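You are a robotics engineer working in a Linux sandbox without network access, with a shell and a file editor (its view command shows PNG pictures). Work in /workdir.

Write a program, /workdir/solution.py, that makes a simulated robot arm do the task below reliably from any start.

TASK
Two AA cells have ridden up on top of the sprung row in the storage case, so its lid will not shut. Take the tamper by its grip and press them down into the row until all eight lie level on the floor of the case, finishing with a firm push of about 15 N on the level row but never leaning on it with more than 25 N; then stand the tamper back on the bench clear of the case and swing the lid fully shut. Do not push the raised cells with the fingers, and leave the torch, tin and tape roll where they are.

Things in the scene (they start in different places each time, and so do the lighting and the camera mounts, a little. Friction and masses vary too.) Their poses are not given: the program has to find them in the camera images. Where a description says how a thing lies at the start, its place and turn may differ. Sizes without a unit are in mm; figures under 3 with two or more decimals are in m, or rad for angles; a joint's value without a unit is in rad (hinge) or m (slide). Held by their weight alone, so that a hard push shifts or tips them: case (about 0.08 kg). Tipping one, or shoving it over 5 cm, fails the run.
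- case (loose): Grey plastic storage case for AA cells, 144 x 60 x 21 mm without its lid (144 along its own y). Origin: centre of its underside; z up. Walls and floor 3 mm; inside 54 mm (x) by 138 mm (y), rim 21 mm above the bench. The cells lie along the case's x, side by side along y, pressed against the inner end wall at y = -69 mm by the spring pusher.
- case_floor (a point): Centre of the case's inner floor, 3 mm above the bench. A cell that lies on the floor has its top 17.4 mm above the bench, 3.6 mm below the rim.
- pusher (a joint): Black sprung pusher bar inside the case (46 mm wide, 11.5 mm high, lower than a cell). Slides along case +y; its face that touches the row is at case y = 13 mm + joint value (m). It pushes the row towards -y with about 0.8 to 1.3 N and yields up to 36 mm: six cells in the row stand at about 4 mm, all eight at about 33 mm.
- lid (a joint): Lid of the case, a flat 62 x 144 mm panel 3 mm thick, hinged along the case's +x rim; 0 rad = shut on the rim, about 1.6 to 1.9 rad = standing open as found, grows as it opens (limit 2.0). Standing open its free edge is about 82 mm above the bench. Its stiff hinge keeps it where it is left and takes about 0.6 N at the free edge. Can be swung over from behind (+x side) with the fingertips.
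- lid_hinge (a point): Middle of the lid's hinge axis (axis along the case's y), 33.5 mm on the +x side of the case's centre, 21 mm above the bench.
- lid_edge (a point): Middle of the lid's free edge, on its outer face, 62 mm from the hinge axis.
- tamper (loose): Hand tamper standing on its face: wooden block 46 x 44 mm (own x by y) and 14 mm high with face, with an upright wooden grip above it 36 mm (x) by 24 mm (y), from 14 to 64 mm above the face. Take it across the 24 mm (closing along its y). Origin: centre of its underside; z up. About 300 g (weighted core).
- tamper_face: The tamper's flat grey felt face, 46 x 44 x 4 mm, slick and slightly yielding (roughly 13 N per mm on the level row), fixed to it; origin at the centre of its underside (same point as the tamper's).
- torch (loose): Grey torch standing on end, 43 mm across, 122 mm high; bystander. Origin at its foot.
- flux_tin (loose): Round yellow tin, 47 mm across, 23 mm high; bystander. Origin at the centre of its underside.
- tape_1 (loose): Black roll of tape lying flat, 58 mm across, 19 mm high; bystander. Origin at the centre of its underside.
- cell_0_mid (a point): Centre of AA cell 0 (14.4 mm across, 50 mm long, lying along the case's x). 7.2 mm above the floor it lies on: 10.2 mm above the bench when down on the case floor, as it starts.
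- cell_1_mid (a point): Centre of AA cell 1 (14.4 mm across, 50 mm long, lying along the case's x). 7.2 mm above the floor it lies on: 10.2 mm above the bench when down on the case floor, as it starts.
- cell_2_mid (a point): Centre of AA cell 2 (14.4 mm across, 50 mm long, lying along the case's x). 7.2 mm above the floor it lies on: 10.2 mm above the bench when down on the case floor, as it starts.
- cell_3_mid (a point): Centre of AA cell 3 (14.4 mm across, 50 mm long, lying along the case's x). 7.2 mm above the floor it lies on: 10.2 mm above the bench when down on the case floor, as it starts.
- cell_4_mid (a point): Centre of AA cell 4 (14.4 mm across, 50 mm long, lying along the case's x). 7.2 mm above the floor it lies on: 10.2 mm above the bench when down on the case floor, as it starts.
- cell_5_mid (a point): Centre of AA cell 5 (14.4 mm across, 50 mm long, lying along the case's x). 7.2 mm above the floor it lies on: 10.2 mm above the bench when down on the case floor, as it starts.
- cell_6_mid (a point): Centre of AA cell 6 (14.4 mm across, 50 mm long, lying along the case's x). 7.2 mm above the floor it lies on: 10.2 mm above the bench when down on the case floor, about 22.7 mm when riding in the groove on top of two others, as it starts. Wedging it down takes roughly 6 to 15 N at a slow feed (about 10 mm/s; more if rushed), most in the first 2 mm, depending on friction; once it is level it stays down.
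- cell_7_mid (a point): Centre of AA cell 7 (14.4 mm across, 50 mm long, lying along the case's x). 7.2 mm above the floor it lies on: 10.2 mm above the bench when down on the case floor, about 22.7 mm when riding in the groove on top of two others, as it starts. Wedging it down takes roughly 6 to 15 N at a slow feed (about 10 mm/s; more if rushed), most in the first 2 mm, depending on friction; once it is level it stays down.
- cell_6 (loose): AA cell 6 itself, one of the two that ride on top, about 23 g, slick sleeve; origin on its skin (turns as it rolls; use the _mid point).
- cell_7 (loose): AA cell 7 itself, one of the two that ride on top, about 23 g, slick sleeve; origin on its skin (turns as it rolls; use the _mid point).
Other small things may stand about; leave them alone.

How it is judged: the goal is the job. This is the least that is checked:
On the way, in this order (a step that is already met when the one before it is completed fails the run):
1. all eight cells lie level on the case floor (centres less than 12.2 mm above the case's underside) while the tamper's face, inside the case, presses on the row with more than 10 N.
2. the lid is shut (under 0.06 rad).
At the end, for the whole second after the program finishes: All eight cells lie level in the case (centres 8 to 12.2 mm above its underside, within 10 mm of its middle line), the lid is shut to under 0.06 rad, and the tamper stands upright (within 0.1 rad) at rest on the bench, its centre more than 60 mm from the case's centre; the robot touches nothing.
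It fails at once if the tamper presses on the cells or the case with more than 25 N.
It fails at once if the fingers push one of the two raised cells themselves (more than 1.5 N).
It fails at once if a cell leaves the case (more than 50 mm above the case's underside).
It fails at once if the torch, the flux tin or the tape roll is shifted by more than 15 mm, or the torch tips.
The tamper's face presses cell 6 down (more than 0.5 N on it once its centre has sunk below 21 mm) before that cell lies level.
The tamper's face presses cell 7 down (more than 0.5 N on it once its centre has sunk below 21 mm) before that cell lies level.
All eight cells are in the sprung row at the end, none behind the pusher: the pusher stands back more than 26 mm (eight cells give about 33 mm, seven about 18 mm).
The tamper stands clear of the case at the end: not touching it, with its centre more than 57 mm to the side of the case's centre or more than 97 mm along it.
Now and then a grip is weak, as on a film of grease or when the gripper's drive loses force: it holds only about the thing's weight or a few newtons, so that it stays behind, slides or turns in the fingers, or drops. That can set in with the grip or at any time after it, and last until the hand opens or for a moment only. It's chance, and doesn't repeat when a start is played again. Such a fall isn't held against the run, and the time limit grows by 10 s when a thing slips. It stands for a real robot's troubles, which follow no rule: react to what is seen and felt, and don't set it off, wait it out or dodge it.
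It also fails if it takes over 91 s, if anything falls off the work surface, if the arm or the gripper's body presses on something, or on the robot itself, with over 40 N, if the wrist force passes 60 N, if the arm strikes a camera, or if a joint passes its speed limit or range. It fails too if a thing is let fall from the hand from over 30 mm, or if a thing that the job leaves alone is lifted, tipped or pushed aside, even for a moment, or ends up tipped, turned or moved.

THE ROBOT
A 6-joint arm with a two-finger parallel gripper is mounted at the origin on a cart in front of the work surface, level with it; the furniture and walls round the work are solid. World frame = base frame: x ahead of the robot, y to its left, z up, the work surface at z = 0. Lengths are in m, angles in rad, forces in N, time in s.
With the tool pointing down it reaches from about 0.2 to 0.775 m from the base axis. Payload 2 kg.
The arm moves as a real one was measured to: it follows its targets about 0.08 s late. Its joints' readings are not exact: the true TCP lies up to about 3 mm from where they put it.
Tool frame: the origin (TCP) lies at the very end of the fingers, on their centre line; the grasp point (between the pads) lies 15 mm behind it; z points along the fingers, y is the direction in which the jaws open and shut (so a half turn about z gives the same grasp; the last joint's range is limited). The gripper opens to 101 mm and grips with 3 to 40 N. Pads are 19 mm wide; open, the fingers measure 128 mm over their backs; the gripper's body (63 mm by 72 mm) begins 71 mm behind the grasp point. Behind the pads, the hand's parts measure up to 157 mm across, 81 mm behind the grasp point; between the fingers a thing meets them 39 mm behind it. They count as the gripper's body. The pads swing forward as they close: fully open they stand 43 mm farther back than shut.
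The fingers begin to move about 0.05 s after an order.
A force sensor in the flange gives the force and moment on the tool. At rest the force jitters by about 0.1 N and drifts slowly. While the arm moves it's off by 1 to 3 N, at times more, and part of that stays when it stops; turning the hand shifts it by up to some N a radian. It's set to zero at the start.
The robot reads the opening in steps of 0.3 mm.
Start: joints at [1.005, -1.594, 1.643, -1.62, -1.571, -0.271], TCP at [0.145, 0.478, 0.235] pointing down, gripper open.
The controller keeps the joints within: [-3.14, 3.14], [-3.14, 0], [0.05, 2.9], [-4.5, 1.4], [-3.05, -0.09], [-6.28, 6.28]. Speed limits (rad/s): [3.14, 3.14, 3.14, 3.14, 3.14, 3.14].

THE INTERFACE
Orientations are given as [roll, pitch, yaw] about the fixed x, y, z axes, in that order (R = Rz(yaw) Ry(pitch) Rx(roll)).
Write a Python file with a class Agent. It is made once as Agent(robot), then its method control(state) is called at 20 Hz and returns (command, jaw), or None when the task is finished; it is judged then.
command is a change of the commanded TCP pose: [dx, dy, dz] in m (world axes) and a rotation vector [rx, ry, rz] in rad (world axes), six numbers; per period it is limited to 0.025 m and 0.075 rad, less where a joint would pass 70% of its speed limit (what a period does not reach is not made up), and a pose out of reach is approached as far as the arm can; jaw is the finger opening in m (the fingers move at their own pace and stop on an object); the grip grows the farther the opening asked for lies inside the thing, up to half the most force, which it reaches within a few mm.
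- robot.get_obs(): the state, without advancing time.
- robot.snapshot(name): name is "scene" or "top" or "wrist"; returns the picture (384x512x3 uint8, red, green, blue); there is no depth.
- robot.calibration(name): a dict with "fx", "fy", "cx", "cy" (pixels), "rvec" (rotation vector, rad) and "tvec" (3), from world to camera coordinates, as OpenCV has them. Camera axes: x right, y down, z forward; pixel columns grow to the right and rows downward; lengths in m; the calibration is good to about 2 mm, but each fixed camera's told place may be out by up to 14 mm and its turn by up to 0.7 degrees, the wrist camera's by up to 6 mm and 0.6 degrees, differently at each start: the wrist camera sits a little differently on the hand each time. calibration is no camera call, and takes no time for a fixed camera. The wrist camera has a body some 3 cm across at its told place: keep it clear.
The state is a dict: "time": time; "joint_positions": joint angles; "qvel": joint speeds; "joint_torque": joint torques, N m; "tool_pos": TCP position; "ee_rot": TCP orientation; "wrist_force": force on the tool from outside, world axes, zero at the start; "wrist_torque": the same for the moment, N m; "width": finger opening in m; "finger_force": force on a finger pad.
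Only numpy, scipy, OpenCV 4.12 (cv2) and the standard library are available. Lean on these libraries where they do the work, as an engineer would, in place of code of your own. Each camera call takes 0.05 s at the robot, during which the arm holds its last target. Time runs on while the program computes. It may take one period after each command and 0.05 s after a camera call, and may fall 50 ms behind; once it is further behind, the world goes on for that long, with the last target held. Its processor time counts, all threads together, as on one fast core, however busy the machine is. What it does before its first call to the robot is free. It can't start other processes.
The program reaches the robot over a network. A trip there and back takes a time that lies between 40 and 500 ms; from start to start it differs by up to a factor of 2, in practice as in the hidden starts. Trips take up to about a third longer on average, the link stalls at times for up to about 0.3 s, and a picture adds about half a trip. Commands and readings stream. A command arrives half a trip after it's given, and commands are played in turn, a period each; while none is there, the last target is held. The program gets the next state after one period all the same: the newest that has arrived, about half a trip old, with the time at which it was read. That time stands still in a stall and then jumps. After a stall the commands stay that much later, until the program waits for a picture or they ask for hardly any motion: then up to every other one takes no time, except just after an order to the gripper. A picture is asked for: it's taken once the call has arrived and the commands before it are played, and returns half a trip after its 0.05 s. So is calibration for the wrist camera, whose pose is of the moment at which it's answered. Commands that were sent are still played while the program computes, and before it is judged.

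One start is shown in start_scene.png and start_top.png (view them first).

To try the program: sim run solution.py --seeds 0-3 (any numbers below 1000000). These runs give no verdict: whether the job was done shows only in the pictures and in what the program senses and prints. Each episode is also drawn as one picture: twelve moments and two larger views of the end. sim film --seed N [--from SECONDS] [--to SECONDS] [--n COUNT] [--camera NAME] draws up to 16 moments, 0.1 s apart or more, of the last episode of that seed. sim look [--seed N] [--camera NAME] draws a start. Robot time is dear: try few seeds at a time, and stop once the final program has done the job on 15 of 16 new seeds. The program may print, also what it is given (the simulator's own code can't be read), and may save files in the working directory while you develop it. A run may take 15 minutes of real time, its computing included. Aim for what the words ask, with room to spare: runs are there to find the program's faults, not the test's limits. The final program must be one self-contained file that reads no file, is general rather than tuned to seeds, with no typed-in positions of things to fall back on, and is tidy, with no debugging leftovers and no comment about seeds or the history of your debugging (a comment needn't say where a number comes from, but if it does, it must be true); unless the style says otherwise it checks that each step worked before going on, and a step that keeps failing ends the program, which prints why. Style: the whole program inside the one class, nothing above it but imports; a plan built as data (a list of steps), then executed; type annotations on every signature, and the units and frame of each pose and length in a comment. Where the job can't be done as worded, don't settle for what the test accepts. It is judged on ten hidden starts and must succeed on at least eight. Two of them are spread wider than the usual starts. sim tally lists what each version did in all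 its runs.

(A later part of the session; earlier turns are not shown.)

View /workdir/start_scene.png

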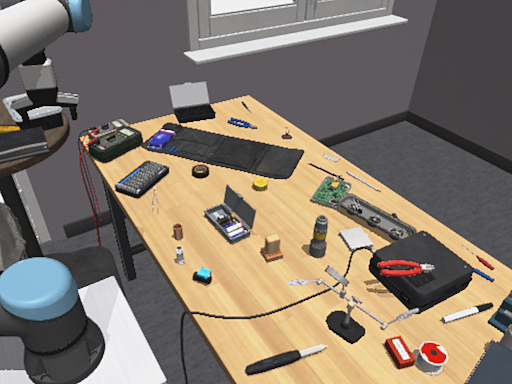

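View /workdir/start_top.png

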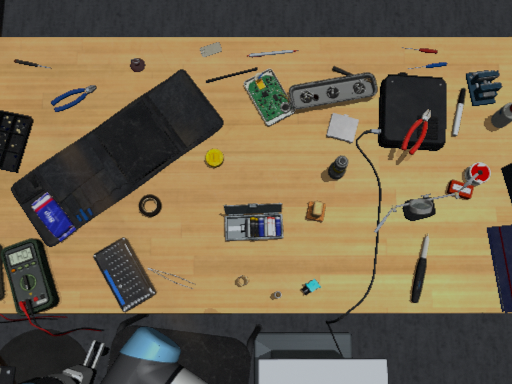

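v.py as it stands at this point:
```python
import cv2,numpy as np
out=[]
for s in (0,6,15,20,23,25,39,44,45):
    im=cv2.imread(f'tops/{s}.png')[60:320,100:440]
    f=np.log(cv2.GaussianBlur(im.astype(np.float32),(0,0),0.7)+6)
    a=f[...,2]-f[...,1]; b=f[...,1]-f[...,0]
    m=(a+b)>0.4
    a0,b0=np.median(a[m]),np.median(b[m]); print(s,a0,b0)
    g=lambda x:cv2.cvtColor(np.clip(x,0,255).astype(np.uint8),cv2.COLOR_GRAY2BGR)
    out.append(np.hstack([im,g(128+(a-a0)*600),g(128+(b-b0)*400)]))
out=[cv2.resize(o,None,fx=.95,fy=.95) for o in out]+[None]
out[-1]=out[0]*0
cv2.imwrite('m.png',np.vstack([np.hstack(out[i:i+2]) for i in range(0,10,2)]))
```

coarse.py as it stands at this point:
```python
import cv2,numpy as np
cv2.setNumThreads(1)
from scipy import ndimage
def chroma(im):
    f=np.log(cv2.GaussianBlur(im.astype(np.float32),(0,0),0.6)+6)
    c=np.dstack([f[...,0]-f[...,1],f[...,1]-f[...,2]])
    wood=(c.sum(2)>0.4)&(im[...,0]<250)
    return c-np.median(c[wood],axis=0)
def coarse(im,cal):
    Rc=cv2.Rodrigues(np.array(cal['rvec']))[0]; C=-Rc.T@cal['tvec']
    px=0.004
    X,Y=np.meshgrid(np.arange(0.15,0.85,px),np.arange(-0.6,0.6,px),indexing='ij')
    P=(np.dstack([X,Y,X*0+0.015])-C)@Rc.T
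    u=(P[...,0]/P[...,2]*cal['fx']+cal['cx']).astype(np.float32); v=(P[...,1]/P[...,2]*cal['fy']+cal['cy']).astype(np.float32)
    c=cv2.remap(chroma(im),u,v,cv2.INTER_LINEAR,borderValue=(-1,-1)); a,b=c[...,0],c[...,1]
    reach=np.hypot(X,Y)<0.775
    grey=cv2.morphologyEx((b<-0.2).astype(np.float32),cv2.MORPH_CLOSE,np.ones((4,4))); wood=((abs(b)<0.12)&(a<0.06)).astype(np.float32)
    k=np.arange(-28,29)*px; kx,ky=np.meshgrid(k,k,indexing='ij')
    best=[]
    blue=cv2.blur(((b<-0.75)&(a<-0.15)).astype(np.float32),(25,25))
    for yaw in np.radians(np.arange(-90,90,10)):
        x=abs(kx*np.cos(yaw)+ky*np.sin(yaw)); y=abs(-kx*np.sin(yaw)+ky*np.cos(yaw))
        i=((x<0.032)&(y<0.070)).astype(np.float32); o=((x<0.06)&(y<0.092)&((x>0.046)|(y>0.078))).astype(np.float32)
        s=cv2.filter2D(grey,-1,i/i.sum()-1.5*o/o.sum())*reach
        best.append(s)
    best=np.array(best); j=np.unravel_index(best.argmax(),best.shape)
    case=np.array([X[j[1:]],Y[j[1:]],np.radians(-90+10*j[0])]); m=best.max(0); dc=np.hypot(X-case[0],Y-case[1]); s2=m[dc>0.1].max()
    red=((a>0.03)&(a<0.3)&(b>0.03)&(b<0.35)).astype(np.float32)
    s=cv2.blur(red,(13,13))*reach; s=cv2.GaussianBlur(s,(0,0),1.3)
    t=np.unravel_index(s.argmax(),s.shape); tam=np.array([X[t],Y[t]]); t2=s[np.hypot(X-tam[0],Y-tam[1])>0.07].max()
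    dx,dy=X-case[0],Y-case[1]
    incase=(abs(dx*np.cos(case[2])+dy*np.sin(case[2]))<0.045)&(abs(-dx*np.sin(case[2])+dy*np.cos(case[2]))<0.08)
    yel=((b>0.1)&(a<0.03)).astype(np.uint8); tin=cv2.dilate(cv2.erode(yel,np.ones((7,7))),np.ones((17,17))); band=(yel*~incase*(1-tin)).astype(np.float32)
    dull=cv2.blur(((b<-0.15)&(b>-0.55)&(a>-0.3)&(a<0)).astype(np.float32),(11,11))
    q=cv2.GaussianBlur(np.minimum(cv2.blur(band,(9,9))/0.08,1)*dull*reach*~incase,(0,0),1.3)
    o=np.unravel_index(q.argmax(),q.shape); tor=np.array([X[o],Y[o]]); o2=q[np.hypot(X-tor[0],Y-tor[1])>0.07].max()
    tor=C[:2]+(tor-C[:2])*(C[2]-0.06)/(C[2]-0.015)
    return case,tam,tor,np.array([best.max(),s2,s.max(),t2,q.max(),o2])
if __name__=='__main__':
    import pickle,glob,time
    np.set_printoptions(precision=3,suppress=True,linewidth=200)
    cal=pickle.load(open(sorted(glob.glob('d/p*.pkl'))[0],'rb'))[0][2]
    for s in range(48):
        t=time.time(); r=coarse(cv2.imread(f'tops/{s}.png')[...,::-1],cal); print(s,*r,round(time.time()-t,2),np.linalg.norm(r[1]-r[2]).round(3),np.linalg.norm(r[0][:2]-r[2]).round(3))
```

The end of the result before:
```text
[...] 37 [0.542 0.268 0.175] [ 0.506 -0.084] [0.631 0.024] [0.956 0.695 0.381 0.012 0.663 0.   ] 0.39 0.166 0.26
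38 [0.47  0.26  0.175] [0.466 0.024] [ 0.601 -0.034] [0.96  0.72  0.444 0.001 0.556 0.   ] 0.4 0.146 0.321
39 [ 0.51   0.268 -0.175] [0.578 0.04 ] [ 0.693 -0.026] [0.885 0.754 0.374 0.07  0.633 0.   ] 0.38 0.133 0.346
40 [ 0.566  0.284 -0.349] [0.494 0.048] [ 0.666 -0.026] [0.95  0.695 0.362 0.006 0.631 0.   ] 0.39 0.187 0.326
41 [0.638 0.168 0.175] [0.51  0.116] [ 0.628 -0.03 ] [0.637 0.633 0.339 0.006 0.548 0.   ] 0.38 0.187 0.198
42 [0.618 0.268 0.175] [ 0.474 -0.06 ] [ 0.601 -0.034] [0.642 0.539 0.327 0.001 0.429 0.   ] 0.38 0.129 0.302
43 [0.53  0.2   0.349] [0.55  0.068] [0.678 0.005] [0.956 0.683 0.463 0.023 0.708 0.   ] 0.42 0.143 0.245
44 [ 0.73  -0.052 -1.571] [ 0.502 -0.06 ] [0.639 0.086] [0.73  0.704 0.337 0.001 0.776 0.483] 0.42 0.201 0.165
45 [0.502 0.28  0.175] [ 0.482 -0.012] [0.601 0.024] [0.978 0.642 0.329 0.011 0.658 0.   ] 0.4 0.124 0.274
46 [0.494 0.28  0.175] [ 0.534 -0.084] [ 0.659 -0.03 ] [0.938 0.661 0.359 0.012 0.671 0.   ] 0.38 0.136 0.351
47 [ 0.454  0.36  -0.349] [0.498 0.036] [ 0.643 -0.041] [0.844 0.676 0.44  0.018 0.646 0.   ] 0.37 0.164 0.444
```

```bash
cd /workdir; python3 - <<'E'
s=open('coarse.py').read()
s=s.replace("o=((x<0.06)&(y<0.092)&((x>0.046)|(y>0.078)))","o=((x<0.072)&(y<0.094)&((x>0.054)|(y>0.08)))")
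s=s.replace("blue=cv2.blur(((b<-0.75)&(a<-0.15)).astype(np.float32),(25,25))","blue=cv2.blur(((b<-0.6)&(a<-0.15)).astype(np.float32),(21,21)); warm=cv2.blur(((a>-0.06)*cv2.erode(grey,np.ones((5,5)))),(21,21)); cue=0.15*np.minimum(blue/0.03,1)+0.15*np.minimum(warm/0.01,1)")
s=s.replace("1.5*o/o.sum())*reach","1.5*o/o.sum())*reach+cue")
s=s.replace("s=cv2.blur(red,(13,13))*reach;","s=(2*cv2.blur(red,(13,13))-3*cv2.blur(red,(27,27)))*reach;")
open('coarse.py','w').write(s)
E
python3 coarse.py | awk '{print}' | sed 's/.*\] \(\[[^]]*\]\) [0-9. ]*$/\1/' | paste - - -
sed '/^if __name__/,$d' coarse.py > probe2.py; sed -n '1,/^    def run/p' probe.py | sed 's/; print(n,t.*//; s/range(12)/range(5)/' >> probe2.py; cat >> probe2.py <<'E'
        s.p=np.array(s.st['tool_pos']); s.R=R.from_euler('xyz',s.st['ee_rot'])
        for n in ('top','scene'): s.snap(n)
        case,tam,tor,sc=coarse(s.log[0][1],s.log[0][2]); print(s.tag,case,tam,tor,sc)
        def at(p,yaw,z=0.135,ahead=0.0):
            return [p[0]+ahead*np.cos(yaw),p[1]+ahead*np.sin(yaw),z]
        for k,T in ((1,2.2),(2,1.7),(3,1.7)):
            y=case[2]+k*np.pi/2
            yield from s.move(at(case,y),y,T); s.snap('wrist')
        yield from s.move(at(tam,y,0.14),y,1.2); s.snap('wrist')
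        y-=np.pi/2
        yield from s.move(at(tam,y,0.14),y,1.7); s.snap('wrist')
E
for s in 2 15 25 0; do sim run probe2.py --seeds $s; done
```

```text
[1.3   0.968 0.396 0.    0.674 0.   ]	[1.3   0.816 0.452 0.    0.684 0.   ]	[1.298 0.993 0.448 0.    0.685 0.   ]
[1.3   1.    0.381 0.008 0.652 0.   ]	[1.295 0.863 0.473 0.015 0.636 0.   ]	[1.3   1.012 0.5   0.246 0.66  0.   ]
[1.29  0.936 0.389 0.    0.535 0.   ]	[1.3   0.725 0.463 0.008 0.659 0.   ]	[1.3   0.899 0.398 0.215 0.654 0.   ]
[1.3   0.993 0.464 0.014 0.635 0.   ]	[1.3   0.88  0.45  0.008 0.659 0.   ]	[1.3   0.921 0.494 0.    0.67  0.   ]
[1.296 0.909 0.448 0.015 0.678 0.   ]	[1.3   0.995 0.466 0.    0.599 0.   ]	[1.3   0.939 0.439 0.008 0.666 0.   ]
[1.3   1.    0.365 0.039 0.466 0.   ]	[1.3   1.002 0.509 0.021 0.646 0.   ]	[1.15  0.924 0.437 0.008 0.664 0.   ]
[1.3   1.022 0.46  0.008 0.649 0.   ]	[1.3   1.01  0.458 0.023 0.656 0.   ]	[1.3   0.841 0.213 0.    0.613 0.   ]
[1.239 0.887 0.421 0.008 0.555 0.   ]	[1.3   0.99  0.387 0.015 0.65  0.   ]	[1.3   0.76  0.387 0.008 0.648 0.   ]
[1.293 0.968 0.507 0.287 0.65  0.   ]	[1.136 0.834 0.316 0.    0.625 0.   ]	[1.3   0.956 0.469 0.008 0.627 0.   ]
[1.3   0.833 0.5   0.    0.661 0.   ]	[1.3   0.771 0.434 0.    0.645 0.   ]	[1.3   0.961 0.464 0.007 0.667 0.   ]
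[1.267 1.002 0.458 0.008 0.652 0.   ]	[1.3   0.868 0.425 0.008 0.658 0.   ]	[1.231 0.896 0.451 0.114 0.664 0.   ]
[1.3   1.    0.496 0.    0.672 0.   ]	[1.3   0.951 0.407 0.    0.428 0.   ]	[1.3   0.911 0.417 0.    0.376 0.   ]
[1.3   1.005 0.464 0.    0.618 0.   ]	[1.3   0.988 0.462 0.015 0.663 0.   ]	[1.3   0.978 0.534 0.    0.556 0.   ]
[1.3   1.012 0.448 0.073 0.633 0.   ]	[1.298 0.97  0.411 0.008 0.631 0.   ]	[1.263 0.916 0.39  0.008 0.548 0.   ]
[1.275 0.808 0.387 0.    0.429 0.   ]	[1.3   0.97  0.547 0.028 0.708 0.   ]	[1.3   0.951 0.39  0.    0.664 0.   ]
[1.15  0.911 0.394 0.013 0.658 0.   ]	[1.3   0.973 0.43  0.015 0.671 0.   ]	[1.238 0.98  0.522 0.023 0.646 0.   ]
seed 2: ran (13.08 s, 0.34 s of it while the program computed)
  peaks (forces smoothed over 0.04 s; joint_speed as a share of its limit): {'wrist_N': 0.97, 'joint_speed': 0.44}
  printed:
    60660 [ 0.546       0.1        -0.34906585] [ 0.562 -0.104] [ 0.61177342 -0.04210339] [1.3        0.9483607  0.4594744  0.00771909 0.67052203 0.        ]
seed 2 drawn, picture: /workdir/pics/film_2_2.png
1 run
seed 15: ran (13.47 s, 0.17 s of it while the program computed)
  peaks (forces smoothed over 0.04 s; joint_speed as a share of its limit): {'wrist_N': 3.74, 'joint_speed': 0.44}
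  printed:
    61113 [ 0.478       0.244      -0.34906585] [ 0.546 -0.04 ] [ 0.63842599 -0.04226734] [1.3        0.9778688  0.36917424 0.05208245 0.37974778 0.        ]
seed 15 drawn, picture: /workdir/pics/film_3_15.png
1 run
seed 25: ran (13.36 s, 0.23 s of it while the program computed)
  peaks (forces smoothed over 0.04 s; joint_speed as a share of its limit): {'wrist_N': 1.62, 'joint_speed': 0.44}
  printed:
    61649 [ 0.518       0.088      -0.17453293] [ 0.462 -0.048] [ 0.63451527 -0.0529752 ] [1.15       0.9827869  0.32426703 0.         0.6308117  0.        ]
seed 25 drawn, picture: /workdir/pics/film_4_25.png
1 run
seed 0: ran (13.24 s, 0.26 s of it while the program computed)
  peaks (forces smoothed over 0.04 s; joint_speed as a share of its limit): {'wrist_N': 1.43, 'joint_speed': 0.44}
  printed:
    62166 [ 0.434       0.208      -0.34906585] [ 0.498 -0.096] [ 0.64693622 -0.07229785] [1.3        0.9680327  0.39621514 0.         0.6743206  0.        ]
seed 0 drawn, picture: /workdir/pics/film_5_0.png
1 run
```

```bash
cd /workdir; cat > v.py <<'E'
import pickle,cv2,numpy as np,glob
F=sorted(glob.glob('d/p6*.pkl'))
rows=[];rows2=[]
for f in F:
    L=pickle.load(open(f,'rb'))
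    rows.append(np.hstack([cv2.resize(L[i][1][40:260,146:366,::-1],None,fx=2.6,fy=2.6,interpolation=cv2.INTER_CUBIC) for i in (2,3,4)]))
    rows2.append(np.hstack([cv2.resize(L[i][1][90:240,166:346,::-1],None,fx=3,fy=3,interpolation=cv2.INTER_CUBIC) for i in (5,6)]+[cv2.resize(L[6][1][...,::-1],(600,450))]))
cv2.imwrite('m.png',np.vstack(rows));cv2.imwrite('m2.png',np.vstack(rows2))
E
python3 v.py
```

View /workdir/m.png

View /workdir/m2.png

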